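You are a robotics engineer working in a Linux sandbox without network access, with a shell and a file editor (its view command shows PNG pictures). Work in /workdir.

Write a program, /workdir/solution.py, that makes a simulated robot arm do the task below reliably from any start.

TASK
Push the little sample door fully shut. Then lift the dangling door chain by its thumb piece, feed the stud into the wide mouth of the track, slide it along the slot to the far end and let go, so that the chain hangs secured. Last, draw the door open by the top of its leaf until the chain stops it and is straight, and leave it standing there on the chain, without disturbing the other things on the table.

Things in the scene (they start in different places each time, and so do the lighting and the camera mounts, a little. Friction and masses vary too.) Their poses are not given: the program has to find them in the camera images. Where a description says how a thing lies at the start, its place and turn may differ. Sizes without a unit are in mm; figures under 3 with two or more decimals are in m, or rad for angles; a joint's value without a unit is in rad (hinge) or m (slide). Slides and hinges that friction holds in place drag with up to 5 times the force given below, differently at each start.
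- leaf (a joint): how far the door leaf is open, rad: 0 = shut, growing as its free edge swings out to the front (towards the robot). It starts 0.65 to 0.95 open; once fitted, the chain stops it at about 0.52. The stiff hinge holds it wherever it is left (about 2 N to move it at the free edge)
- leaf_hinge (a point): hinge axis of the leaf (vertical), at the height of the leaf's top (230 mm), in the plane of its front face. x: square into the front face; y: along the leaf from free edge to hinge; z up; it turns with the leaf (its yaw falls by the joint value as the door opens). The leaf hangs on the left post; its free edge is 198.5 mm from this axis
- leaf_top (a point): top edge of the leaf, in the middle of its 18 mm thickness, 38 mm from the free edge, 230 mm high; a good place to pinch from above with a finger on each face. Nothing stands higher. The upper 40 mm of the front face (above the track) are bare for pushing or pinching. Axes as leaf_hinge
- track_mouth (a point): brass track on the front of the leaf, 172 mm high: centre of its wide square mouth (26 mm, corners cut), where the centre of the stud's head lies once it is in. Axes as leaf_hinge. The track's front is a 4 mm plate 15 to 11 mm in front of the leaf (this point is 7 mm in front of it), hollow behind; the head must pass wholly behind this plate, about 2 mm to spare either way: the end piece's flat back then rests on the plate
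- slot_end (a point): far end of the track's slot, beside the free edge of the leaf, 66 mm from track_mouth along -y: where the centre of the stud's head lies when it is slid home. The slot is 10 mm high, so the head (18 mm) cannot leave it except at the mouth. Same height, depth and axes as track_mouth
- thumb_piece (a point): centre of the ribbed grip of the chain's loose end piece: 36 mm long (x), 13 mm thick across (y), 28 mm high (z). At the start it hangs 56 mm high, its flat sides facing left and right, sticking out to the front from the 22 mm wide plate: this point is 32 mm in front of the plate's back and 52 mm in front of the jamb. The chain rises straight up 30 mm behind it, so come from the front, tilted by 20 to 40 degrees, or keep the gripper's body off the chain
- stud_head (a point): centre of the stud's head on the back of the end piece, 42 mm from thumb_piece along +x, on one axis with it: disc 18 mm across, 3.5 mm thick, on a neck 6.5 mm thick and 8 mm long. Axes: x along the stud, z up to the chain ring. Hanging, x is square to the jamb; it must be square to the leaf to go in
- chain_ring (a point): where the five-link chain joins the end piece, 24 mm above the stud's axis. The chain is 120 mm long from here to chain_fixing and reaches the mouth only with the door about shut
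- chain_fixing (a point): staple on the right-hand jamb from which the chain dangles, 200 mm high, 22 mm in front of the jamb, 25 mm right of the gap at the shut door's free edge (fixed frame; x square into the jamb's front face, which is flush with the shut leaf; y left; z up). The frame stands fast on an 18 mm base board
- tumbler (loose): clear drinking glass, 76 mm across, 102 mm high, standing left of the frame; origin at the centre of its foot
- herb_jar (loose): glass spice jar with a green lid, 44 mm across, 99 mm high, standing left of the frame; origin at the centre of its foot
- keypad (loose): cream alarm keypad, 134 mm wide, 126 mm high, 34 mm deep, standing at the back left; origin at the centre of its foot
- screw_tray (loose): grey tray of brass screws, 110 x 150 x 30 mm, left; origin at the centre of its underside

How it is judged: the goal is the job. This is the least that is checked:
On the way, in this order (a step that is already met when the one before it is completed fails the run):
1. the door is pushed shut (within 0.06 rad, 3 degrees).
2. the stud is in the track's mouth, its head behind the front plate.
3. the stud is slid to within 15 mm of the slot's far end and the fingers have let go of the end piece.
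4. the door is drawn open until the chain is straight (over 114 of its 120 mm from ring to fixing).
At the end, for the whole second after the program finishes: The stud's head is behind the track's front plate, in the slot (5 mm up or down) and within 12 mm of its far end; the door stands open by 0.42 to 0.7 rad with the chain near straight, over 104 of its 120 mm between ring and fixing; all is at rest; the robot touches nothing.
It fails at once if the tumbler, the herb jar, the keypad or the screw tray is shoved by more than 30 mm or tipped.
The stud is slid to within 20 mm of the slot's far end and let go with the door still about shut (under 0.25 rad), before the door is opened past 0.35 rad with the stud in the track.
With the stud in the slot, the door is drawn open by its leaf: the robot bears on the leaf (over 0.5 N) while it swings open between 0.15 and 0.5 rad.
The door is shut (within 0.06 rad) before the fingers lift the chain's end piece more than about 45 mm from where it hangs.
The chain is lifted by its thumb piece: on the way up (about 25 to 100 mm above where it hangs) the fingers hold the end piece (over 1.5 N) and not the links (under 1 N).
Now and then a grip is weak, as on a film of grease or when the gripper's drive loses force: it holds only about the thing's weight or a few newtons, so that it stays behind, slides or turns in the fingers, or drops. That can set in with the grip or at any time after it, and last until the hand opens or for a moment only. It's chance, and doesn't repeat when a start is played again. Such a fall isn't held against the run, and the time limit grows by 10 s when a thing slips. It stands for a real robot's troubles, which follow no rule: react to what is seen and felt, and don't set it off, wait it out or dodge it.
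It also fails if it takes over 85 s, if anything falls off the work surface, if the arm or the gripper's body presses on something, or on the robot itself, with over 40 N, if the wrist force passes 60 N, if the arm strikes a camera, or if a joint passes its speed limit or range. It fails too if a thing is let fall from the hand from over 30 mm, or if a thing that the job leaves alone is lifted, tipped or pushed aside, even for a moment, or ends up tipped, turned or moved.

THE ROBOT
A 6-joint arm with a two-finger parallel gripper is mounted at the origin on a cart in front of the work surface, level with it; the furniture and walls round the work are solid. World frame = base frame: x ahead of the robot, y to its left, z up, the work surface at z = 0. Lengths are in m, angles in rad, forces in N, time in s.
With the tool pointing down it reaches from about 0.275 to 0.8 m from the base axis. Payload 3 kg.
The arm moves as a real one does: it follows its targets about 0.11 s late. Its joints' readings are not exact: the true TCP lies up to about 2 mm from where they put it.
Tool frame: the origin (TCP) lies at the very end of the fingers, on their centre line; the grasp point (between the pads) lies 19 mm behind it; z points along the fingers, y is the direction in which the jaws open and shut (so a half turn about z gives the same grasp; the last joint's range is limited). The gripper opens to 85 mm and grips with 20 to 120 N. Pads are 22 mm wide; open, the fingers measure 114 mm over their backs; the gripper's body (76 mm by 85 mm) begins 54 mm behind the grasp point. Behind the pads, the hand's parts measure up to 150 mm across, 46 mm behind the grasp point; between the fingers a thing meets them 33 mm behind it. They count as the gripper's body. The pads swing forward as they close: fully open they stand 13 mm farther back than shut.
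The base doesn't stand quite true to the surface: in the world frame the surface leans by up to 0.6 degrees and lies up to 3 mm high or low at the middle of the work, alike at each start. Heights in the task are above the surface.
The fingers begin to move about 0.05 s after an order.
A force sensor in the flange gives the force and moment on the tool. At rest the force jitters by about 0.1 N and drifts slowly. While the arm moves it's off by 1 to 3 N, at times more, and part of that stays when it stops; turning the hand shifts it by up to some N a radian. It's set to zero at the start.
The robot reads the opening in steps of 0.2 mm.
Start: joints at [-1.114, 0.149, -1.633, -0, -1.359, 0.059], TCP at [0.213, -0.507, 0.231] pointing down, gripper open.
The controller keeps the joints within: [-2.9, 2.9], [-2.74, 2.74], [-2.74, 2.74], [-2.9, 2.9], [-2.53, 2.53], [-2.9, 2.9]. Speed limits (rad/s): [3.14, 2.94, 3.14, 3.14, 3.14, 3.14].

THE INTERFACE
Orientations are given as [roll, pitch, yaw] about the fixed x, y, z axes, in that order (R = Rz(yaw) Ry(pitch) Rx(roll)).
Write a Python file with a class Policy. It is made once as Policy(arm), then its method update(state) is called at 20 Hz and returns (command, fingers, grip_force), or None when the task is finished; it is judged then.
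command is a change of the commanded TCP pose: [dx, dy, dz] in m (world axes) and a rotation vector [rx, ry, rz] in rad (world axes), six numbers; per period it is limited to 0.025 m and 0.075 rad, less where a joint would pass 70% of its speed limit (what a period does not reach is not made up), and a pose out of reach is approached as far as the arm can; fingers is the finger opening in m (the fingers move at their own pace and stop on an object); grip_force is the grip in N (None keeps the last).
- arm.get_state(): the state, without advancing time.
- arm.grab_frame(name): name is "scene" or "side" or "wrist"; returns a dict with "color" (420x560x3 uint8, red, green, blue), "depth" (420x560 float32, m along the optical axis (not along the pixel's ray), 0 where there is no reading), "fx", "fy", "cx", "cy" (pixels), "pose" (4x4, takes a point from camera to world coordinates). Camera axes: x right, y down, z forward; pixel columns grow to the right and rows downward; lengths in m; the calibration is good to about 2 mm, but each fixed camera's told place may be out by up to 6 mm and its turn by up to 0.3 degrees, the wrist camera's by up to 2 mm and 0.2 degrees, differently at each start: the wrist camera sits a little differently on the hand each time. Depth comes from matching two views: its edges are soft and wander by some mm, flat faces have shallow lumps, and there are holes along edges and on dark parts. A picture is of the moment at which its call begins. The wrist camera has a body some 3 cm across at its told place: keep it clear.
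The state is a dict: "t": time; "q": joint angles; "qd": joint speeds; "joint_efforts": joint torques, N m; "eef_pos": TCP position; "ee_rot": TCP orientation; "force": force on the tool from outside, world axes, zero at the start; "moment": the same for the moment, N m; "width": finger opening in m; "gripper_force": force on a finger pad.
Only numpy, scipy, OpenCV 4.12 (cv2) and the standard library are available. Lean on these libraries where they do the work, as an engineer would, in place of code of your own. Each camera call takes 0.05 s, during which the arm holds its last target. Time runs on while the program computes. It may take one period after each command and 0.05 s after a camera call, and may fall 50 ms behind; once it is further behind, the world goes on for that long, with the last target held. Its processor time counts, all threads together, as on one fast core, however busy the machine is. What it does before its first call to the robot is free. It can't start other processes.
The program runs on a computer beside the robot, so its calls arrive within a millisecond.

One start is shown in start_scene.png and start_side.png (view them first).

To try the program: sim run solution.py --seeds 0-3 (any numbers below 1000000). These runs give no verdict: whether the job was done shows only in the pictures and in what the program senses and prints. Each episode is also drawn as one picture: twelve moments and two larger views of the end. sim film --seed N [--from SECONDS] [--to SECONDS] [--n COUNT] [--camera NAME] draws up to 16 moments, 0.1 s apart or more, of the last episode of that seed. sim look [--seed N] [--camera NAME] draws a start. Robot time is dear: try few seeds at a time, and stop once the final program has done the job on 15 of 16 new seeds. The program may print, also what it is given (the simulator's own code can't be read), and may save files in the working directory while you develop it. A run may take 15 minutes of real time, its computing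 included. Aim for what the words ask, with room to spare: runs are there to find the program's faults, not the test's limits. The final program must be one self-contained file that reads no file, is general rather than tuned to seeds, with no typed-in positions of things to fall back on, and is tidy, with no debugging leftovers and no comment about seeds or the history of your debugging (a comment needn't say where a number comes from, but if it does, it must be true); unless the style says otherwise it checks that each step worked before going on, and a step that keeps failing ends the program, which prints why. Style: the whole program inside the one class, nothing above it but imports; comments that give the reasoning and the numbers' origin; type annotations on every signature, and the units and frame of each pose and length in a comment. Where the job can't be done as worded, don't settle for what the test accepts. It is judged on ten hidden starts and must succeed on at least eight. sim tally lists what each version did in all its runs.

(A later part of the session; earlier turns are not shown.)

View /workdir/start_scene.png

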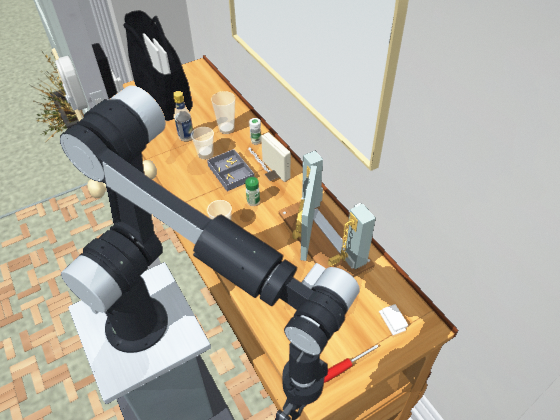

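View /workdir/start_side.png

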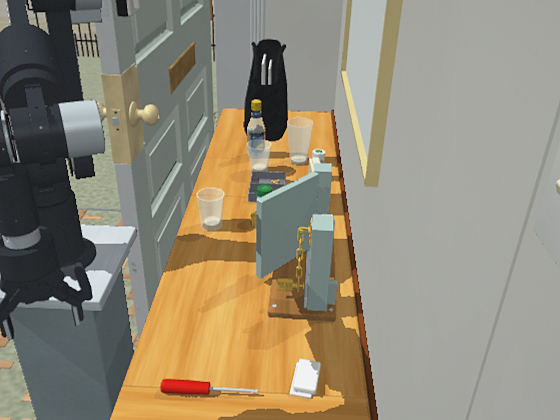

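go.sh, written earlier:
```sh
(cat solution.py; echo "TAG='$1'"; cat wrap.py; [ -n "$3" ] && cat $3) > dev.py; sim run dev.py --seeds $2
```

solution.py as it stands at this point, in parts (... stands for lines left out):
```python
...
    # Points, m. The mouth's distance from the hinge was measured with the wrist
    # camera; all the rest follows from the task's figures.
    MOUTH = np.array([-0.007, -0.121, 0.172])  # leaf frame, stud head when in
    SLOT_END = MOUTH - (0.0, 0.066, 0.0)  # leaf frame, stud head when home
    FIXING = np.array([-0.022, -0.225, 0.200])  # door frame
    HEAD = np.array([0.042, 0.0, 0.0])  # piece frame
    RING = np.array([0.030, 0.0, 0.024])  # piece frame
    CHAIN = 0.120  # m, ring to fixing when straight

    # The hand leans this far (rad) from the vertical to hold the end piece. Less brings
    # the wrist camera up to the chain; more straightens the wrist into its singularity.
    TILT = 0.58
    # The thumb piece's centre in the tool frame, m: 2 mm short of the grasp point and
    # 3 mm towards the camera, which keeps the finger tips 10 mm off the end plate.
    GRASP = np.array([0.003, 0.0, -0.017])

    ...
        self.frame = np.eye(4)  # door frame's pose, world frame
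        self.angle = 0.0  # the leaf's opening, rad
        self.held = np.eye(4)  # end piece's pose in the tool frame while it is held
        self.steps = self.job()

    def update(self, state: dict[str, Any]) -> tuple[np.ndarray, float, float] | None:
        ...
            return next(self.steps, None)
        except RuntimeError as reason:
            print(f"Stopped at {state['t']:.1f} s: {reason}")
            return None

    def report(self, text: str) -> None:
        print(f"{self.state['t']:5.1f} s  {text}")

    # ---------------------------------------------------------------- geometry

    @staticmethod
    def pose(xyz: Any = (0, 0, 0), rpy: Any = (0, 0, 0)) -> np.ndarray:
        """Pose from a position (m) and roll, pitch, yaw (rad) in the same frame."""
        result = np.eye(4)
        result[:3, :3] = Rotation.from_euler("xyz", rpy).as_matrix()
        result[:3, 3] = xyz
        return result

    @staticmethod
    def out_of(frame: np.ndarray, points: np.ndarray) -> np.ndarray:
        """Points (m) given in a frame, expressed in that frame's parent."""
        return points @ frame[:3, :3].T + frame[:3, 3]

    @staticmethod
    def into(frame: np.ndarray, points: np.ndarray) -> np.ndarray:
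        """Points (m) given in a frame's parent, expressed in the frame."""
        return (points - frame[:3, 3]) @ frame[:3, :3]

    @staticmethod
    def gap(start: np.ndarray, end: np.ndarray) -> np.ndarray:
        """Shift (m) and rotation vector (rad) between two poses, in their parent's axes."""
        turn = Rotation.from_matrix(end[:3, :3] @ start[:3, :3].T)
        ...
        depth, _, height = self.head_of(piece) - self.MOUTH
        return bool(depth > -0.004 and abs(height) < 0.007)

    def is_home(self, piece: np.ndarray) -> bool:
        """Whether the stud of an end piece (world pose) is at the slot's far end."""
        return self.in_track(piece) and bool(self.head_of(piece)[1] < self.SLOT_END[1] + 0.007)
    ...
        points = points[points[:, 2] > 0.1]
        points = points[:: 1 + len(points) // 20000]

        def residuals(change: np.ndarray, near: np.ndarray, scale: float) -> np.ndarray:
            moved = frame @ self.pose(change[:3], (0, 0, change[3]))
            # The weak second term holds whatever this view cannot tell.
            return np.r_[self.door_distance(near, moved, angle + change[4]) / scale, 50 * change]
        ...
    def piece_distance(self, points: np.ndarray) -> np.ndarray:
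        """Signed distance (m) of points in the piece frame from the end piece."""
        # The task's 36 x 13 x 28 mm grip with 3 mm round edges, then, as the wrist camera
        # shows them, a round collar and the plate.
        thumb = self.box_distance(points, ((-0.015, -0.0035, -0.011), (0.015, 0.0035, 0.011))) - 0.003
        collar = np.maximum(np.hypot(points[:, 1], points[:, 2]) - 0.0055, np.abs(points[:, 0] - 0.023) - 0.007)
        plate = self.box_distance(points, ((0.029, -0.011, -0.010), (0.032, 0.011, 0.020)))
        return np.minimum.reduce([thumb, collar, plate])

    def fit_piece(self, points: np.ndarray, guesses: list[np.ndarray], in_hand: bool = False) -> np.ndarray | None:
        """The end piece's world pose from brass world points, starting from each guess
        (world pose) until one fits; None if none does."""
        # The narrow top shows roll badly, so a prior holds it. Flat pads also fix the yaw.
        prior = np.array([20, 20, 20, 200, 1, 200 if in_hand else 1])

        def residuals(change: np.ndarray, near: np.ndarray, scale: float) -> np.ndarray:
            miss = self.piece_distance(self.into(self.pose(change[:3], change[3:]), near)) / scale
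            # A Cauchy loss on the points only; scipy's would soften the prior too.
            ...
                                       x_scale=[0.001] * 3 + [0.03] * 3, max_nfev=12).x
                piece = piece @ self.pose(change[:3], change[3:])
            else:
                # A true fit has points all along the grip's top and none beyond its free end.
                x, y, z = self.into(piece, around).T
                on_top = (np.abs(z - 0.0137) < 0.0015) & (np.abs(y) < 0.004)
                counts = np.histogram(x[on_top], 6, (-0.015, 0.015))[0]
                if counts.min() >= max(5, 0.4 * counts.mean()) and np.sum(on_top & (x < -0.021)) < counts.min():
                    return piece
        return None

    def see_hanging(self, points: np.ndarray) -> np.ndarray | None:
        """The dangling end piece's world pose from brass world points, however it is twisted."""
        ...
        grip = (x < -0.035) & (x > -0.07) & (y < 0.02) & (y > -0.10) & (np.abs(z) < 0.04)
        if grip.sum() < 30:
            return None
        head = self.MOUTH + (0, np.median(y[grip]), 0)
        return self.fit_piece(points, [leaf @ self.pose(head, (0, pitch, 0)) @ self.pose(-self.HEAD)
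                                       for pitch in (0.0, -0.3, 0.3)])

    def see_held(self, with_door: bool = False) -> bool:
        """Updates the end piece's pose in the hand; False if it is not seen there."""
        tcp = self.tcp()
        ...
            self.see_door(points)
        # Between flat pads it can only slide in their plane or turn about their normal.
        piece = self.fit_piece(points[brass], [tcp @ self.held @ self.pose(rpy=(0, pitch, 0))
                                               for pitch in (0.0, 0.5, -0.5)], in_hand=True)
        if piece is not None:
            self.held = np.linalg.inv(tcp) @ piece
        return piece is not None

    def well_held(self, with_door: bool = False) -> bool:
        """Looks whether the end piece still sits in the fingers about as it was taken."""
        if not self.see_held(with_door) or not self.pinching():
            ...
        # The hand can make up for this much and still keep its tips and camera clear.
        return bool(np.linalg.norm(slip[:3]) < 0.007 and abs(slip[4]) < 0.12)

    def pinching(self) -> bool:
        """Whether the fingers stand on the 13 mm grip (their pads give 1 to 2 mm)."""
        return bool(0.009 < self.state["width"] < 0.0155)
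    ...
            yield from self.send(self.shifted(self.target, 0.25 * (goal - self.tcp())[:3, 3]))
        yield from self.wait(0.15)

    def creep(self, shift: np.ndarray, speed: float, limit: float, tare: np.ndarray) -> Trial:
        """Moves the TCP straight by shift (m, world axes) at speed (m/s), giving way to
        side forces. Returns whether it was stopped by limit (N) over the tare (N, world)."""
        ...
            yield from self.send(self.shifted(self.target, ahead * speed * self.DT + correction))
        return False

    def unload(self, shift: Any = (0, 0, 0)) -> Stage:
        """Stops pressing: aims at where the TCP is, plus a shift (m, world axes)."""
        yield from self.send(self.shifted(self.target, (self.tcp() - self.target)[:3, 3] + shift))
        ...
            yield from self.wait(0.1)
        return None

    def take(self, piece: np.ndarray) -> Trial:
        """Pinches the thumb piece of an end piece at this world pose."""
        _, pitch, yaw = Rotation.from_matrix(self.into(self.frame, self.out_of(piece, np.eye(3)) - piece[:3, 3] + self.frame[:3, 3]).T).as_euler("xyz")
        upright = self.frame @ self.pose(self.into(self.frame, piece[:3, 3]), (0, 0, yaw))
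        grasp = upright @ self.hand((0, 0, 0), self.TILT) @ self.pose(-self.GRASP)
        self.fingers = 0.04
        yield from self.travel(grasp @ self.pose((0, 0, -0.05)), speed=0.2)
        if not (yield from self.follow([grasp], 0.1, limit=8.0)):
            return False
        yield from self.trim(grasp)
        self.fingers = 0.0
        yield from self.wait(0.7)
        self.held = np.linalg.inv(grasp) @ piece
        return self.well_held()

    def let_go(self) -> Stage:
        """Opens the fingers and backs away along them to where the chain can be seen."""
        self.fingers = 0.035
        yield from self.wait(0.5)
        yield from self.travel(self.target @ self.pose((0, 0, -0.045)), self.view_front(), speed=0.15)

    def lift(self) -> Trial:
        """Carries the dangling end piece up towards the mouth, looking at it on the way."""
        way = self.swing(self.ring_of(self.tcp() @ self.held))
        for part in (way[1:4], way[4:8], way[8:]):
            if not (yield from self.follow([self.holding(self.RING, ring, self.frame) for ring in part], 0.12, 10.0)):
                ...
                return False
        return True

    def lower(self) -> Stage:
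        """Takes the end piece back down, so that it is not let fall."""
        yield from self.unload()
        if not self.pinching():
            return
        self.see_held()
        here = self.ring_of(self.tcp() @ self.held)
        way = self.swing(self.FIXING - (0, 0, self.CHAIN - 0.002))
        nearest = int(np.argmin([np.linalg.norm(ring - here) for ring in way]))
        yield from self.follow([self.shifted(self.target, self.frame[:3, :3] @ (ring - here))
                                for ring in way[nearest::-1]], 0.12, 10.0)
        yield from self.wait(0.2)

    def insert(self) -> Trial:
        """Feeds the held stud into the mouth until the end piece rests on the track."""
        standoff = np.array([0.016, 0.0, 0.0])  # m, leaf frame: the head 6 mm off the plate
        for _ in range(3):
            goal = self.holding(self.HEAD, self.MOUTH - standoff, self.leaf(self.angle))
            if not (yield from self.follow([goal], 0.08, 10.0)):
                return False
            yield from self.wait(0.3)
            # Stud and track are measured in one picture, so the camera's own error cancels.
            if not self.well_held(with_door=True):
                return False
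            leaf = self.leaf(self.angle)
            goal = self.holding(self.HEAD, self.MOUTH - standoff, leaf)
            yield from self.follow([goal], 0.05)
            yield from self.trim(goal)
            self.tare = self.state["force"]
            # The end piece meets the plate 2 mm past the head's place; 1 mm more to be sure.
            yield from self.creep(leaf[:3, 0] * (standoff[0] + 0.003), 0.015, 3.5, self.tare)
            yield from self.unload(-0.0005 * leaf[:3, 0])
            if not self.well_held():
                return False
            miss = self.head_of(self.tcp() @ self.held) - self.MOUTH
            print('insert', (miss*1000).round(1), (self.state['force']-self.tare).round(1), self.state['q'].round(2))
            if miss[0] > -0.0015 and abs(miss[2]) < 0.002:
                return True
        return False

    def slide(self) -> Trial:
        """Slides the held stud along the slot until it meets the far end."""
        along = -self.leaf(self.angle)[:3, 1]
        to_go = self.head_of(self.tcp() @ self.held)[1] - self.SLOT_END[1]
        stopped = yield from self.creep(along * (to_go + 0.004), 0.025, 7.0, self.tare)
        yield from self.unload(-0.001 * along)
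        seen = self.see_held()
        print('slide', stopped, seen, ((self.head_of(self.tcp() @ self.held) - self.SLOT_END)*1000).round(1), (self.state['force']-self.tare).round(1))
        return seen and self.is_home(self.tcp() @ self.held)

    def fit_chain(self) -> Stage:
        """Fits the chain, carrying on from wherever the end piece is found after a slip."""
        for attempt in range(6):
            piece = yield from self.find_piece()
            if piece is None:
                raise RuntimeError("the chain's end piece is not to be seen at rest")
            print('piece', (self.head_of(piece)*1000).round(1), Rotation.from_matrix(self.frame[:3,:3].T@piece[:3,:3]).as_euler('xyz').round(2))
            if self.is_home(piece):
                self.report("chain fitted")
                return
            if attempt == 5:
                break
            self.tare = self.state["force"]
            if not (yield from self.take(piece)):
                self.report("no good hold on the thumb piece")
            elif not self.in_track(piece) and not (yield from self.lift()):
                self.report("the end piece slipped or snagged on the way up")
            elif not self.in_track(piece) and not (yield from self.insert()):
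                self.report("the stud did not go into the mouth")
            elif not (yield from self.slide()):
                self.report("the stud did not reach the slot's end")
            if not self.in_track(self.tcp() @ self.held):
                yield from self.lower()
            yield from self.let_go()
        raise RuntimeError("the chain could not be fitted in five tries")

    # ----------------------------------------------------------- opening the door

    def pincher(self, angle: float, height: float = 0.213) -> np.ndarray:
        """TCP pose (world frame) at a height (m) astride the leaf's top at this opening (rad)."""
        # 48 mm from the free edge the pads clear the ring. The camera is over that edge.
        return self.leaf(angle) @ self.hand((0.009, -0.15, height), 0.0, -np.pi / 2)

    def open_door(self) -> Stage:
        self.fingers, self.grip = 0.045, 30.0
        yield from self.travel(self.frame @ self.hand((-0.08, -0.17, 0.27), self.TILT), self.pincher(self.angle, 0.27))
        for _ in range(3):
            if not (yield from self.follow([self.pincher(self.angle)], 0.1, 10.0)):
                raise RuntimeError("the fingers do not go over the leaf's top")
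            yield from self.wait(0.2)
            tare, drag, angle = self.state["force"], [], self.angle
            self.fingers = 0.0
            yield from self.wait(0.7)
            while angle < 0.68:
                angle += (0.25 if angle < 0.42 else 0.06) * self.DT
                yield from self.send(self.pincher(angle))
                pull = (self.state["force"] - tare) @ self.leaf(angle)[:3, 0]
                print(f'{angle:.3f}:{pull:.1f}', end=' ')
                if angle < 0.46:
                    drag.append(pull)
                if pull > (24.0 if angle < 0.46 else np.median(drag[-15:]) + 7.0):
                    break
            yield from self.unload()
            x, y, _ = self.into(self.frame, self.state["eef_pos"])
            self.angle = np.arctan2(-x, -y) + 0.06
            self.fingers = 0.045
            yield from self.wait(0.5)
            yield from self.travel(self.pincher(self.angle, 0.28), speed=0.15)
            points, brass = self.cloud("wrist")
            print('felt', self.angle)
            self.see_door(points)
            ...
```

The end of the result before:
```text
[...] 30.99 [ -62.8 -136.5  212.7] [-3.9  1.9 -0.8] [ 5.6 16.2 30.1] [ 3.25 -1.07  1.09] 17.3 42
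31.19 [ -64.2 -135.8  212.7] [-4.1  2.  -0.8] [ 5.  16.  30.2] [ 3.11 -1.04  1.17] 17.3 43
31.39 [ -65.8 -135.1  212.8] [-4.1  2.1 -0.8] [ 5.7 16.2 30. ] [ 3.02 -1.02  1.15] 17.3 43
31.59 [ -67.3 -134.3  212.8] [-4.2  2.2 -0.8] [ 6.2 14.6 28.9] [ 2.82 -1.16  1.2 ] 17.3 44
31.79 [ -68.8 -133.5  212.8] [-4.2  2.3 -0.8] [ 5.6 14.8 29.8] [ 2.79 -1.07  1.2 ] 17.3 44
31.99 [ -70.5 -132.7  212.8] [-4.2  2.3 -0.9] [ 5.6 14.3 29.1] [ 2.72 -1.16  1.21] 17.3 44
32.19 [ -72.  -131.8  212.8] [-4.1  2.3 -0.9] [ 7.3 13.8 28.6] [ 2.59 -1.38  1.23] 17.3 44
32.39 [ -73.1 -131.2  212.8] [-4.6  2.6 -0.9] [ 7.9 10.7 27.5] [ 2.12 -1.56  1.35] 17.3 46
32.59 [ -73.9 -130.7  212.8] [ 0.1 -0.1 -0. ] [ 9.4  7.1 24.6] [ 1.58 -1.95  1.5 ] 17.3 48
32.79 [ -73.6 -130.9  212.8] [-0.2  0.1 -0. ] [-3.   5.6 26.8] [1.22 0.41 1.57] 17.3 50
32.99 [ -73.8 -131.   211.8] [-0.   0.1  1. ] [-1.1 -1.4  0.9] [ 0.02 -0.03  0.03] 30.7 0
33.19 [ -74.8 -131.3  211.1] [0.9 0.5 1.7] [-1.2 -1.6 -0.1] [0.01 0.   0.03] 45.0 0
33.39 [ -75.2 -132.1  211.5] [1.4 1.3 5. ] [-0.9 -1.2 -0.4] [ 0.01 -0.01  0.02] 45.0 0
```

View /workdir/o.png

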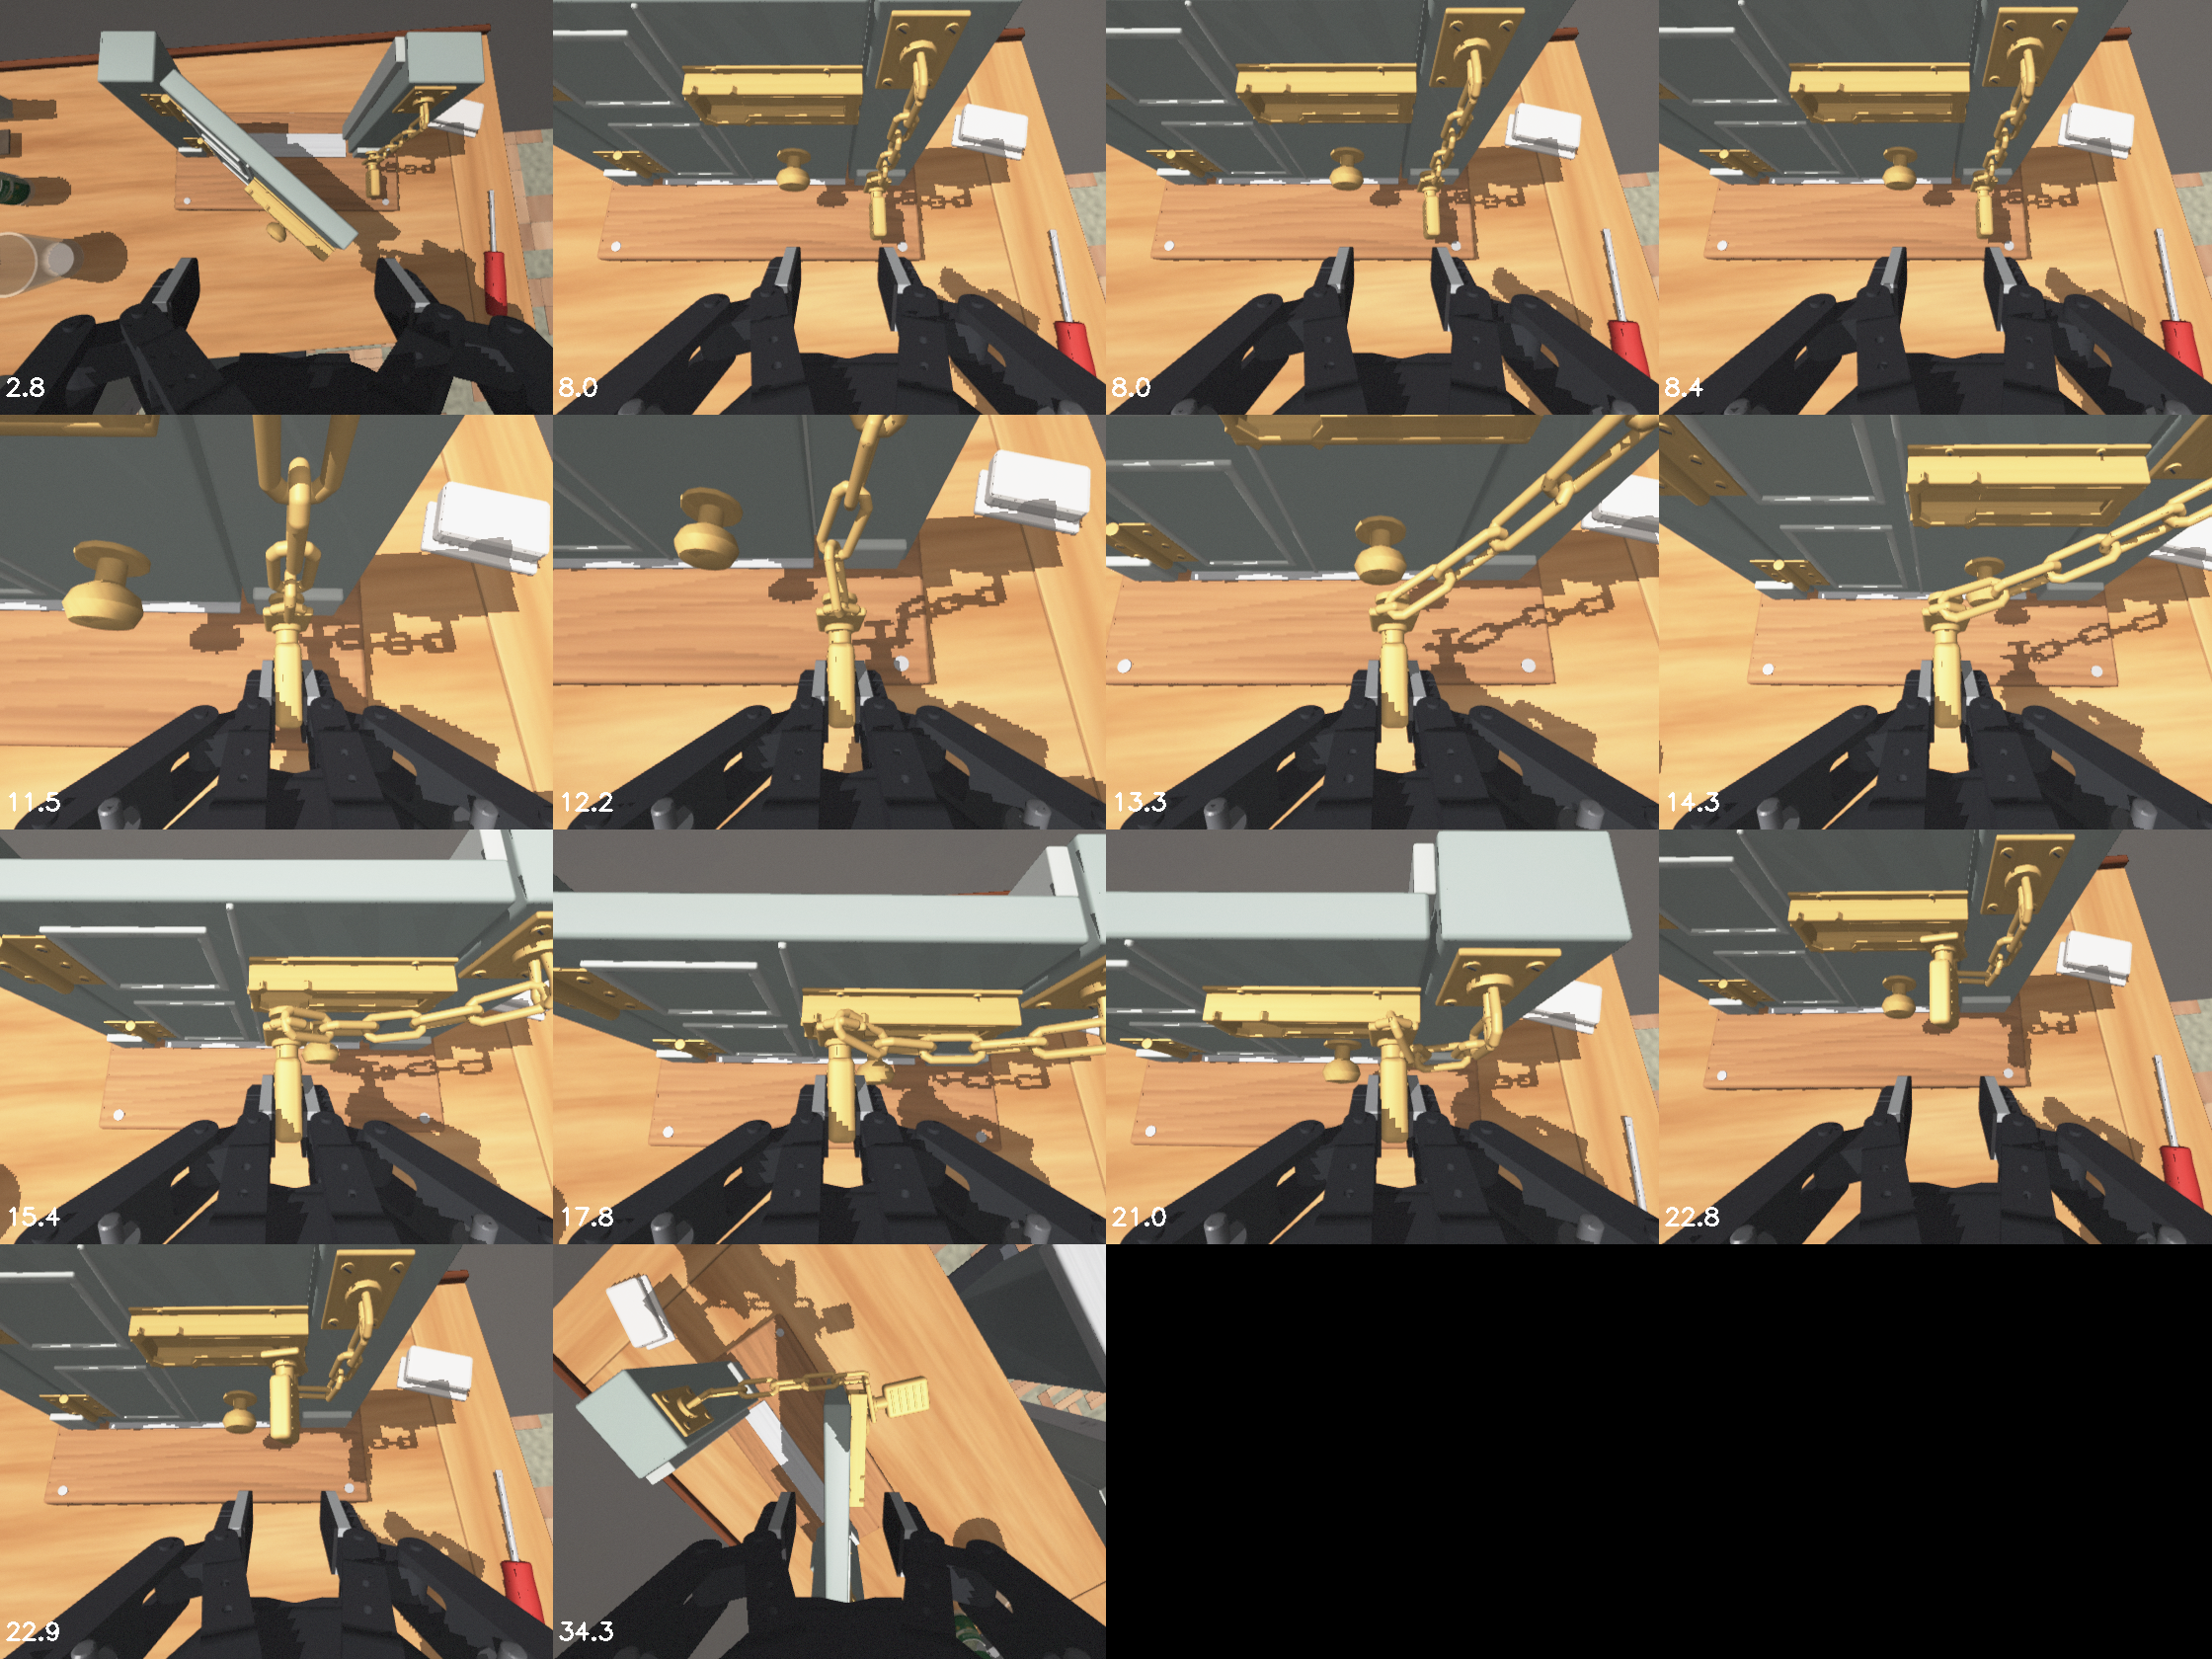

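```bash
cd /workdir; python3 - <<'E'
s=open('solution.py').read()
def rep(a,b):
    global s
    assert s.count(a)==1,(a,s.count(a)); s=s.replace(a,b)
def between(a,b,new):
    global s
    i=s.index(a); j=s.index(b,i); s=s[:i]+new+s[j:]
rep("""        self.steps = self.job()""","""        self.tare = np.zeros(3)  # force reading, N, world axes, last taken free of contact
        self.steps = self.job()""")
between("    def is_home(","    # ----",'''    def slid(self, piece: np.ndarray) -> float:
        """How far (m) the stud of an end piece (world pose) is along the slot; 0 if outside."""
        return float(self.MOUTH[1] - self.head_of(piece)[1]) if self.in_track(piece) else 0.0

''')
rep("""    SLOT_END = MOUTH - (0.0, 0.066, 0.0)  # leaf frame, stud head when home
""","")
rep("""    CHAIN = 0.120  # m, ring to fixing when straight
""","""    CHAIN = 0.120  # m, ring to fixing when straight
    SLOT = 0.066  # m, the stud's travel from the mouth along the leaf's -y
    # Travel (m) that counts as home, with 7 mm for the play of a stud left to hang, and
    # travel from which the whole head is behind the plate (half the mouth, half the head).
    HOME = SLOT - 0.007
    CAUGHT = 0.013 + 0.009
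""")
rep("""        # shows them, a round collar and the plate.
""","""        # shows them, a round collar and the middle of the plate. The model is the same
        # upside down, which is how the piece comes to hang in the slot.
""")
rep("(0.032, 0.011, 0.020)","(0.032, 0.011, 0.010)")
between("        # The narrow top shows roll","        def residuals(change: np.ndarray, near: np.ndarray, scale: float) -> np.ndarray:\n            miss",'''        # Flat pads fix the roll and the yaw; otherwise the prior only steadies the fit.
        prior = np.array([20, 20, 20, 200, 1, 200] if in_hand else [20, 20, 20, 5, 1, 1])

''')
between("                # A true fit has","        return None\n\n    def see_hanging",'''                if self.explains(self.into(piece, around), side_up=abs(piece[2, 1]) > 0.7):
                    return piece
''')
rep("    def fit_piece(",'''    @staticmethod
    def explains(points: np.ndarray, side_up: bool) -> bool:
        """Whether points (m, piece frame) bear a fit out: they must lie all along the grip's
        upper face (a flat side or the top edge) and stop at its free end."""
        x, y, z = points.T
        if side_up:
            on_face = (np.abs(np.abs(y) - 0.0063) < 0.0015) & (np.abs(z) < 0.011)
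        else:
            on_face = (np.abs(np.abs(z) - 0.0137) < 0.0015) & (np.abs(y) < 0.004)
        counts = np.histogram(x[on_face], 6, (-0.015, 0.015))[0]
        return bool(counts.min() >= max(5, 0.4 * counts.mean()) and np.sum(on_face & (x < -0.021)) < counts.min())

    def fit_piece(''')
between("        head = self.MOUTH + (0, np.median","    def see_held",'''        # The piece turns freely about its stud, and the grip's outline shows how far:
        # its top stands 14 mm over the axis when upright and 7 mm when on its side.
        left, right = np.percentile(y[grip & (z > np.percentile(z[grip], 95) - 0.008)], [5, 95])
        rolls = (np.pi / 2, 0.8, -0.8, 0.0) if right - left > 0.018 else (0.0, 0.8, -0.8, np.pi / 2)
        head = self.MOUTH + (0, (left + right) / 2, 0)
        return self.fit_piece(points, [leaf @ self.pose(head, (roll, pitch, 0)) @ self.pose(-self.HEAD)
                                       for pitch in (-0.1, -0.5) for roll in rolls])

''')
rep("""        # The piece turns freely about its stud, and the grip's outline shows how far:
        # its top stands 14 mm over the axis when upright and 7 mm when on its side.
""","""        # The piece turns freely about its stud. Its upper face, 13 mm wide when upright
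        # and 28 mm when on its side, tells which to try first. It droops a little too.
""")
rep("for pitch in (0.0, 0.5, -0.5)]","for pitch in (0.0, 0.5, 1.0, -0.5)]")
between("    def creep(","    def unload",'''    def creep(self, goal: np.ndarray, ahead: np.ndarray, speed: float, limit: float) -> Trial:
        """Feeds the TCP at speed (m/s) along the line through goal (m, world frame) with unit
        direction ahead, giving way to side forces. False if limit (N) stops it short."""
        across = np.eye(3) - np.outer(ahead, ahead)
        while (goal - self.state["eef_pos"]) @ ahead > 0:
            force = self.state["force"] - self.tare
            if force @ ahead < -limit or np.linalg.norm(force) > 25.0:
                return False
            # The arm gives about 1 mm for 3 N, so each gain takes out 15% of its error in
            # a period, which the 0.11 s lag allows. The first 2 N may be the sensor's error.
            side = across @ force
            side *= max(0.0, 1 - 2.0 / (np.linalg.norm(side) + 1e-9))
            correction = 0.15 * across @ (goal - self.state["eef_pos"]) + 5e-5 * side
            yield from self.send(self.shifted(self.target, ahead * speed * self.DT + correction))
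        return True

''')
between("    def take(","    def let_go",'''    def take(self, piece: np.ndarray) -> Trial:
        """Pinches the thumb piece of an end piece at this world pose."""
        stud = self.frame[:3, :3].T @ piece[:3, 0]
        # The jaws turn the piece through the rest of a twist too large for the hand.
        twist = np.clip(np.arctan2(stud[1], stud[0]), -0.5, 0.5)
        level = self.frame @ self.pose(self.into(self.frame, piece[:3, 3]), (0, 0, twist))
        self.held = self.proper_hold()
        grasp = level @ np.linalg.inv(self.held)
        self.fingers = 0.045
        yield from self.travel(grasp @ self.pose((0, 0, -0.05)), speed=0.2)
        self.tare = self.state["force"]
        if not (yield from self.follow([grasp], 0.1, limit=8.0)):
            return False
        yield from self.trim(grasp)
        self.fingers = 0.0
        yield from self.wait(0.7)
        return self.well_held(turn=0.35 if self.in_track(piece) else 0.12)

''')
between("    def well_held(","    def pinching",'''    def proper_hold(self) -> np.ndarray:
        """The end piece's pose in the tool frame when it is held as intended."""
        return self.pose(self.GRASP) @ np.linalg.inv(self.hand((0, 0, 0), self.TILT))

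    def well_held(self, with_door: bool = False, turn: float = 0.12) -> bool:
        """Looks whether the end piece sits in the fingers within 7 mm and turn (rad) of the
        proper hold: what the hand can make up for with its tips and camera still clear."""
        if not self.pinching() or not self.see_held(with_door):
            return False
        slip = self.gap(self.proper_hold(), self.held)
        print(f"   {self.state['t']:.1f} held", (slip*1000).round(1), round(self.state['gripper_force']))
        return bool(np.linalg.norm(slip[:3]) < 0.007 and abs(slip[4]) < turn)

    def carried(self) -> np.ndarray:
        """The held end piece's pose, world frame."""
        return self.tcp() @ self.held

''')
between("    def lower(","    # ----------------------------------------------------------- opening",'''    def lower(self) -> Stage:
        """Takes the end piece back down, so that it is not let fall."""
        seen = self.see_held()
        yield from self.withdraw()
        here = self.ring_of(self.carried())
        way = np.array(self.swing(self.FIXING - (0, 0, self.CHAIN - 0.002)))
        if not seen:  # the ring's place is unsure, so the chain gets 20 mm of slack
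            way[:, 1:] += (self.FIXING - way)[:, 1:] / 6
        nearest = int(np.argmin(np.linalg.norm(way - here, axis=1)))
        yield from self.follow([self.shifted(self.target, self.frame[:3, :3] @ (ring - here))
                                for ring in way[nearest::-1]], 0.12, 10.0)
        yield from self.wait(0.2)

    def head_to(self, place: np.ndarray) -> np.ndarray:
        """The TCP position (m, world frame) that brings the held stud's head to a place
        (m, leaf frame) without turning the hand."""
        return self.state["eef_pos"] + self.leaf(self.angle)[:3, :3] @ (place - self.head_of(self.carried()))

    def withdraw(self) -> Stage:
        """Backs the held stud out through the mouth, if it is in the track."""
        yield from self.unload()
        if self.in_track(self.carried()):
            for place in (self.MOUTH, self.MOUTH - self.STANDOFF):
                shift = self.head_to(place) - self.state["eef_pos"]
                yield from self.follow([self.shifted(self.target, shift)], 0.03, 12.0)
                yield from self.wait(0.2)

    def insert(self) -> Trial:
        """Feeds the held stud into the mouth until the end piece rests on the track."""
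        for _ in range(3):
            before = self.holding(self.HEAD, self.MOUTH - self.STANDOFF, self.leaf(self.angle))
            if not (yield from self.follow([before], 0.08, 10.0)):
                return False
            yield from self.wait(0.3)
            # Stud and track are measured in one picture, so the camera's own error cancels.
            if not self.well_held(with_door=True):
                return False
            leaf = self.leaf(self.angle)
            before = self.holding(self.HEAD, self.MOUTH - self.STANDOFF, leaf)
            yield from self.follow([before], 0.05)
            yield from self.trim(before)
            self.tare = self.state["force"]
            # The end piece meets the plate about 2 mm past the head's place: slowly there.
            for depth, speed in ((-0.003, 0.015), (0.003, 0.005)):
                if not (yield from self.creep(self.head_to(self.MOUTH + (depth, 0, 0)), leaf[:3, 0], speed, 3.0)):
                    break
            yield from self.unload(-0.0005 * leaf[:3, 0])
            if not self.well_held():
                return False
            depth, _, height = self.head_of(self.carried()) - self.MOUTH
            print('insert', np.round([depth*1000,_*1000,height*1000],1), (self.state['force']-self.tare).round(1), self.state['q'].round(2))
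            if depth > -0.0015 and abs(height) < 0.003:
                return True
            yield from self.withdraw()
        return False

    def slide(self) -> Trial:
        """Slides the held stud along the slot until it meets the far end."""
        along = -self.leaf(self.angle)[:3, 1]
        depth = self.head_of(self.carried())[0] - self.MOUTH[0]
        # Slowly into the slot, as joint friction throws the hand off its line when it
        # starts, and slowly against the end, aiming 4 mm past it.
        for travel, speed in ((0.016, 0.010), (self.SLOT - 0.006, 0.030), (self.SLOT + 0.004, 0.010)):
            if not (yield from self.creep(self.head_to(self.MOUTH + (depth, -travel, 0)), along, speed, 7.0)):
                break
        yield from self.unload(-0.0005 * along)
        seen = self.see_held()
        print('slide', seen, ((self.head_of(self.carried()) - self.MOUTH)*1000).round(1), (self.state['force']-self.tare).round(1))
        return seen and self.slid(self.carried()) > self.HOME

    def feed(self, piece: np.ndarray) -> Generator[tuple[np.ndarray, float, float], None, str]:
        """One try at bringing the end piece home from this world pose. Returns what went
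        wrong, or nothing."""
        if not (yield from self.take(piece)):
            return "no good hold on the thumb piece"
        if not self.in_track(piece) and not (yield from self.lift()):
            return "the end piece slipped or snagged on the way up"
        for _ in range(2):
            if not self.in_track(self.carried()) and not (yield from self.insert()):
                return "the end piece slipped or the stud missed the mouth"
            if (yield from self.slide()):
                return ""
            if self.slid(self.carried()) > self.CAUGHT or not self.pinching():
                break
            yield from self.withdraw()
        return "the stud did not reach the slot's end"

    def fit_chain(self) -> Stage:
        """Fits the chain, carrying on from wherever the end piece is found after a slip."""
        tries = 0
        while True:
            piece = yield from self.find_piece()
            if piece is None:
                raise RuntimeError("the chain's end piece is not to be seen at rest")
            print('piece', round(self.state['t'],1), (self.head_of(piece)*1000).round(1), Rotation.from_matrix(self.frame[:3,:3].T@piece[:3,:3]).as_euler('xyz').round(2))
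            if self.slid(piece) > self.HOME:
                self.report("chain fitted")
                return
            if tries == 5:
                raise RuntimeError("the chain could not be fitted in five tries")
            tries += 1
            fault = yield from self.feed(piece)
            if fault:
                self.report(fault)
                if self.pinching() and self.slid(self.carried()) < self.CAUGHT:
                    yield from self.lower()
            yield from self.let_go()

''')
rep("""    CAUGHT = 0.013 + 0.009
""","""    CAUGHT = 0.013 + 0.009
    STANDOFF = np.array([0.016, 0.0, 0.0])  # m, leaf axes: leaves the head 6 mm off the plate
""")
s=s.replace("self.ring_of(self.tcp() @ self.held)","self.ring_of(self.carried())")
between("    def pincher(","    def job(",'''    def astride(self, angle: float, height: float = 0.213) -> np.ndarray:
        """TCP pose (world frame) at a height (m) astride the leaf's top at this opening (rad)."""
        # 48 mm from the free edge the pads clear the end piece, and the camera is over it.
        return self.leaf(angle) @ self.hand((0.009, -0.15, height), 0.0, -np.pi / 2)

    def draw(self) -> Stage:
        """Takes the leaf's top between the fingers and swings it out until the chain holds."""
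        if not (yield from self.follow([self.astride(self.angle)], 0.1, 10.0)):
            raise RuntimeError("the fingers do not go over the leaf's top")
        # 3 mm of play on each face: a tight pinch would fight the hinge with tens of newtons.
        self.fingers = 0.024
        yield from self.wait(0.4)
        tare, angle, drag = self.state["force"], self.angle, []
        while angle < 0.68:  # the task allows 0.7 rad
            angle += (0.25 if angle < 0.46 else 0.05) * self.DT  # rad/s, slow as the chain tightens
            yield from self.send(self.astride(angle))
            pull = (self.state["force"] - tare) @ self.leaf(angle)[:3, 0]
            print(f'{angle:.3f}:{pull:.1f}', end=' ')
            if angle < 0.5:
                drag.append(pull)
            # The hinge drags with up to 13 N here; the chain adds to that.
            if pull > (np.median(drag[-25:]) + 6.0 if angle > 0.46 and len(drag) > 20 else 21.0):
                break
        yield from self.unload()
        # The leaf trails the hand by the play; the TCP is 9 mm behind the leaf's front.
        x, y, _ = self.into(self.frame, self.state["eef_pos"])
        self.angle = np.arctan2(-x, -y) + (0.009 - 0.003) / 0.15
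        self.fingers = 0.045
        yield from self.wait(0.4)
        yield from self.travel(self.astride(self.angle, 0.28), speed=0.15)

    def open_door(self) -> Stage:
        self.fingers = 0.045
        yield from self.travel(self.frame @ self.hand((-0.08, -0.17, 0.27), self.TILT), self.astride(self.angle, 0.27))
        for _ in range(3):
            yield from self.draw()
            points, brass = self.cloud("wrist")
            print('felt', self.angle)
            self.see_door(points)
            piece = self.see_on_track(points[brass])
            if piece is None:
                raise RuntimeError("the end piece is not to be seen on the track")
            # The fit cannot tell which way up the piece is, so the shorter span is taken.
            span = min(np.linalg.norm(self.ring_of(piece @ self.pose(rpy=(roll, 0, 0))) - self.FIXING)
                       for roll in (0.0, np.pi))
            print('piece', (self.head_of(piece)*1000).round(1), Rotation.from_matrix(self.leaf(self.angle)[:3,:3].T@piece[:3,:3]).as_euler('xyz').round(2))
            self.report(f"door open {self.angle:.2f} rad, chain {1000 * span:.0f} mm from ring to fixing")
            if self.angle > 0.48 and span > self.CHAIN - 0.005:
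                return
        raise RuntimeError("the chain will not come straight")

''')
open('solution.py','w').write(s)
E
sh go.sh e 3-6
```

```text
seed 3: ran (43.78 s, 0.72 s of it while the program computed)
  peaks (forces smoothed over 0.04 s; joint_speed as a share of its limit): {'wrist_N': 19.02, 'joint_speed': 0.54}
  printed:
      2.7 s  door found, 0.87 rad open
      8.3 s  door shut (-0.004 rad)
    piece 8.7 [ -11.6 -223.2   57.3] [ 0.03 -0.04 -0.01]
       11.8 held [-0.7  1.2 -0.   1.4 13.5 -0. ] 62
     12.0 s  the end piece slipped or snagged on the way up
    piece 15.6 [  -9.4 -222.1   56.8] [ 0.02 -0.05 -0.  ]
       18.7 held [-1.   1.6 -0.9  3.3 12.3 -2.5] 62
       19.5 held [-1.   1.  -1.   2.9 21.4 -2.1] 62
       20.6 held [-1.   1.4 -1.1  3.2 23.9 -1.1] 62
       21.6 held [-1.3  1.1 -1.2  1.8 15.6  0.6] 62
       22.6 held [-1.2  1.3 -1.2  1.2 21.2  1.4] 62
       25.4 held [-1.6  1.2 -1.4 -0.8 20.2  4.5] 62
    insert [ 0.2 -0.2 -0.3] [-5.2 -0.4  0.9] [-0.44 -0.03 -2.04  0.45 -0.69 -0.83]
    slide True [  0.6 -66.4  -0.3] [-5.1  5.9  1.7]
    piece 31.4 [  -9.1 -186.   172.7] [-0.24 -0.2   0.01]
     31.4 s  chain fitted
    -0.000:0.0 0.012:-0.3 0.025:-0.3 0.037:8.4 0.050:7.2 0.062:7.4 0.075:6.9 0.087:6.9 0.100:7.0 0.112:7.1 0.125:6.9 0.137:7.1 0.150:7.7 0.162:7.0 0.175:6.3 0.187:6.9 0.200:7.2 0.212:6.9 0.225:6.3 0.237:6.9 0.250:6.8 0.262:7.4 0.275:7.4 0.287:7.4 0.300:7.4 0.312:7.0 0.325:6.8 0.337:7.2 0.350:7.4 0.362:7.2 0.375:7.8 0.387:8.2 0.400:7.8 0.412:7.0 0.425:7.8 0.437:7.3 0.450:7.1 0.462:6.8 0.465:6.9 0.467:6.4 0.470:6.8 0.472:6.0 0.475:6.3 0.477:6.7 0.480:7.1 0.482:7.1 0.485:7.5 0.487:7.4 0.490:7.4 0.492:7.6 0.495:7.4 0.497:7.5 0.500:7.5 0.502:7.5 0.505:7.0 0.507:7.6 0.510:7.7 0.512:6.8 0.515:6.8 0.517:6.6 0.520:6.4 0.522:6.7 0.525:7.1 0.527:7.4 0.530:7.3 0.532:7.5 0.535:7.0 0.537:6.9 0.540:7.5 0.542:6.9 0.545:7.8 0.547:8.3 0.550:8.3 0.552:7.4 0.555:7.7 0.557:7.0 0.560:7.3 0.562:7.2 0.565:7.3 0.567:7.5 0.570:6.9 0.572:8.0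 0.575:7.5 0.577:8.0 0.580:7.9 0.582:8.3 0.585:8.9 0.587:9.8 0.590:10.0 0.592:11.3 0.595:12.0 0.597:12.9 0.600:13.6 felt 0.5609963775450499
    piece [  -7.4 -185.9  170.7] [ 1.53 -0.01  0.21]
     42.3 s  door open 0.57 rad, chain 121 mm from ring to fixing
    saved e_56829
seed 4: ran (37.15 s, 0.65 s of it while the program computed)
  peaks (forces smoothed over 0.04 s; joint_speed as a share of its limit): {'wrist_N': 17.32, 'joint_speed': 0.56}
  printed:
      2.9 s  door found, 0.91 rad open
      8.7 s  door shut (-0.004 rad)
    piece 9.0 [ -10.9 -223.5   56.1] [-0.01 -0.02  0.02]
       12.1 held [-1.1  1.4 -0.7 -1.8  6.3  0.1] 62
       12.9 held [-1.   1.5 -0.6  0.3 21.5 -2.4] 62
       13.9 held [-0.9  1.2 -0.6 -1.5 11.2 -0.1] 62
       15.0 held [-1.2  1.3 -0.7 -3.4  7.9  1.9] 62
       16.0 held [-1.8  1.5 -1.1 -6.3  9.3  5.6] 62
       18.6 held [ -2.    1.4  -1.3 -10.1   6.8  10.4] 62
    insert [-0.6 -0.5 -0.3] [-3.4 -0.4  0.4] [-0.28 -0.09 -2.12  0.21 -0.55 -0.35]
    slide True [  0.1 -66.5   0.3] [-3.2  7.8  1.7]
    piece 24.5 [  -9.1 -186.   172.8] [-0.32 -0.2   0.  ]
     24.5 s  chain fitted
    -0.001:0.6 0.012:0.8 0.024:0.9 0.037:0.4 0.049:6.6 0.062:7.6 0.074:7.3 0.087:7.1 0.099:6.7 0.112:6.8 0.124:6.7 0.137:6.6 0.149:5.9 0.162:7.0 0.174:7.3 0.187:6.9 0.199:7.4 0.212:7.2 0.224:6.2 0.237:7.4 0.249:6.6 0.262:6.4 0.274:6.0 0.287:6.4 0.299:6.2 0.312:7.1 0.324:5.6 0.337:6.2 0.349:5.9 0.362:6.1 0.374:5.5 0.387:6.1 0.399:5.4 0.412:5.8 0.424:5.6 0.437:5.9 0.449:6.0 0.462:5.8 0.464:5.3 0.467:4.8 0.469:5.3 0.472:5.2 0.474:5.8 0.477:5.8 0.479:5.9 0.482:5.8 0.484:5.7 0.487:5.4 0.489:5.9 0.492:5.4 0.494:5.3 0.497:5.4 0.499:5.7 0.502:5.6 0.504:5.5 0.507:5.7 0.509:5.6 0.512:6.5 0.514:6.6 0.517:6.3 0.519:6.2 0.522:5.7 0.524:5.3 0.527:5.8 0.529:5.8 0.532:5.9 0.534:5.9 0.537:6.0 0.539:6.3 0.542:6.1 0.544:6.5 0.547:7.0 0.549:6.6 0.552:6.3 0.554:6.8 0.557:6.9 0.559:6.4 0.562:6.4 0.564:7.3 0.567:7.6 0.569:8.1 0.572:8.4 0.574:7.7 0.577:7.7 0.579:7.2 0.582:7.8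 0.584:8.0 0.587:8.0 0.589:8.2 0.592:8.1 0.594:8.2 0.597:8.4 0.599:9.1 0.602:9.4 0.604:10.2 0.607:10.0 0.609:10.6 0.612:11.4 0.614:11.5 0.617:13.1 felt 0.5670020924015775
    piece [  -8.1 -185.7  170.5] [ 1.6  -0.01  0.2 ]
     35.7 s  door open 0.57 rad, chain 122 mm from ring to fixing
    saved e_63845
seed 5: ran (37.33 s, 0.73 s of it while the program computed)
  peaks (forces smoothed over 0.04 s; joint_speed as a share of its limit): {'wrist_N': 25.98, 'joint_speed': 0.49}
  printed:
      3.3 s  door found, 0.66 rad open
      8.5 s  door shut (-0.003 rad)
    piece 8.9 [ -11.  -225.2   55.5] [ 0.   -0.02  0.  ]
       12.0 held [-0.8  2.1 -1.6  1.8 14.5  1.9] 62
       12.7 held [-0.9  1.9 -1.7  3.  15.1  1.1] 62
       13.8 held [-0.7  1.9 -1.4  4.9 16.6  1.2] 62
       14.8 held [-0.7  2.  -1.5  4.9 17.1 -0.2] 62
       15.9 held [-1.   1.6 -1.7  0.1 16.   2.1] 62
       18.5 held [-0.8  1.8 -1.5 -1.1 21.2  4.3] 62
    insert [ 0.8 -0.9 -0.2] [-3.   1.4 -0.4] [ 0.06 -0.29 -2.32 -0.08 -0.55  0.13]
    slide True [  0.6 -65.   -0.6] [-0.4  8.5  0.5]
    piece 24.7 [  -8.7 -185.1  172.2] [-0.4  -0.2   0.02]
     24.7 s  chain fitted
    -0.000:0.6 0.012:0.8 0.025:0.4 0.037:0.5 0.050:3.9 0.062:5.7 0.075:5.8 0.087:5.8 0.100:5.3 0.112:5.6 0.125:4.1 0.137:4.9 0.150:4.9 0.162:5.3 0.175:5.5 0.187:5.9 0.200:5.4 0.212:5.3 0.225:5.3 0.237:5.3 0.250:4.5 0.262:5.1 0.275:5.7 0.287:5.5 0.300:5.4 0.312:5.6 0.325:5.1 0.337:5.3 0.350:4.8 0.362:4.8 0.375:5.4 0.387:5.7 0.400:5.8 0.412:6.2 0.425:5.5 0.437:6.9 0.450:7.7 0.462:6.7 0.465:6.5 0.467:7.0 0.470:6.7 0.472:7.0 0.475:7.0 0.477:7.3 0.480:7.0 0.482:7.5 0.485:7.4 0.487:7.4 0.490:7.0 0.492:7.1 0.495:7.3 0.497:6.8 0.500:7.4 0.502:7.3 0.505:7.4 0.507:7.7 0.510:7.8 0.512:7.6 0.515:7.6 0.517:6.9 0.520:7.4 0.522:7.9 0.525:7.5 0.527:7.8 0.530:7.4 0.532:7.3 0.535:7.9 0.537:7.7 0.540:7.6 0.542:7.7 0.545:7.9 0.547:8.4 0.550:9.1 0.552:8.8 0.555:8.6 0.557:8.2 0.560:8.3 0.562:9.0 0.565:9.7 0.567:9.8 0.570:10.0 0.572:10.7 0.575:10.3 0.577:10.4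 0.580:9.8 0.582:9.5 0.585:9.3 0.587:9.5 0.590:9.5 0.592:10.0 0.595:10.2 0.597:10.8 0.600:11.0 0.602:10.8 0.605:11.7 0.607:11.2 0.610:11.3 0.612:11.9 0.615:13.4 felt 0.5724241811613512
    piece [  -8.2 -186.3  170. ] [1.68 0.   0.19]
     35.8 s  door open 0.56 rad, chain 122 mm from ring to fixing
    saved e_85732
seed 6: ran (36.66 s, 0.71 s of it while the program computed)
  peaks (forces smoothed over 0.04 s; joint_speed as a share of its limit): {'wrist_N': 18.6, 'joint_speed': 0.52}
  printed:
      2.8 s  door found, 0.77 rad open
      8.2 s  door shut (-0.003 rad)
    piece 8.5 [ -11.8 -223.2   56.2] [ 0.01 -0.02  0.01]
       11.6 held [-0.2  1.8  0.   0.9 20.9 -1. ] 62
       12.4 held [-0.2  1.8  0.   2.8 24.3 -1.9] 61
       13.4 held [-0.1  2.1  0.1  6.1 24.7 -5.9] 61
       14.5 held [-0.2  1.7  0.   5.8 19.3 -3. ] 61
       15.5 held [-0.   1.9  0.2  4.8 21.7 -2.1] 61
       18.4 held [-1.5  1.9 -0.9  3.4 11.7  0.2] 62
    insert [-0.7 -0.3 -0.3] [-5.   1.1 -0.3] [-0.29 -0.16 -2.18  0.19 -0.58 -0.34]
    slide True [  0.5 -66.1   0.3] [-3.7  9.7  0.7]
    piece 24.3 [  -9.1 -185.6  172.5] [-0.37 -0.2   0.01]
     24.3 s  chain fitted
    -0.001:0.5 0.012:-0.3 0.024:-0.4 0.037:5.5 0.049:5.2 0.062:6.4 0.074:6.3 0.087:6.9 0.099:6.6 0.112:5.9 0.124:6.1 0.137:6.4 0.149:6.8 0.162:6.4 0.174:6.5 0.187:7.8 0.199:6.6 0.212:7.1 0.224:6.3 0.237:6.0 0.249:6.6 0.262:5.9 0.274:6.5 0.287:7.0 0.299:6.9 0.312:6.6 0.324:7.4 0.337:6.2 0.349:6.3 0.362:6.3 0.374:6.7 0.387:6.2 0.399:5.8 0.412:6.2 0.424:6.6 0.437:5.8 0.449:6.9 0.462:6.0 0.464:7.1 0.467:6.2 0.469:6.9 0.472:6.6 0.474:6.7 0.477:6.1 0.479:6.2 0.482:6.0 0.484:6.3 0.487:6.5 0.489:7.0 0.492:6.9 0.494:6.0 0.497:6.5 0.499:6.4 0.502:6.1 0.504:6.7 0.507:6.5 0.509:6.6 0.512:6.6 0.514:6.5 0.517:6.5 0.519:6.9 0.522:6.4 0.524:6.4 0.527:7.5 0.529:7.5 0.532:8.2 0.534:7.8 0.537:7.8 0.539:8.5 0.542:7.8 0.544:7.6 0.547:8.2 0.549:8.5 0.552:8.6 0.554:9.2 0.557:8.9 0.559:9.6 0.562:10.0 0.564:9.8 0.567:9.1 0.569:8.7 0.572:9.1 0.574:9.6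 0.577:9.7 0.579:9.7 0.582:10.2 0.584:10.1 0.587:9.4 0.589:10.6 0.592:10.8 0.594:12.1 0.597:12.3 0.599:13.2 felt 0.5538528279193616
    piece [  -7.6 -185.5  170.9] [ 1.74 -0.02  0.25]
     35.1 s  door open 0.57 rad, chain 121 mm from ring to fixing
    saved e_60095
seed 3 drawn, picture: /workdir/pics/film_11_3.png
seed 4 drawn, picture: /workdir/pics/film_11_4.png
seed 5 drawn, picture: /workdir/pics/film_11_5.png
seed 6 drawn, picture: /workdir/pics/film_11_6.png
4 run
```

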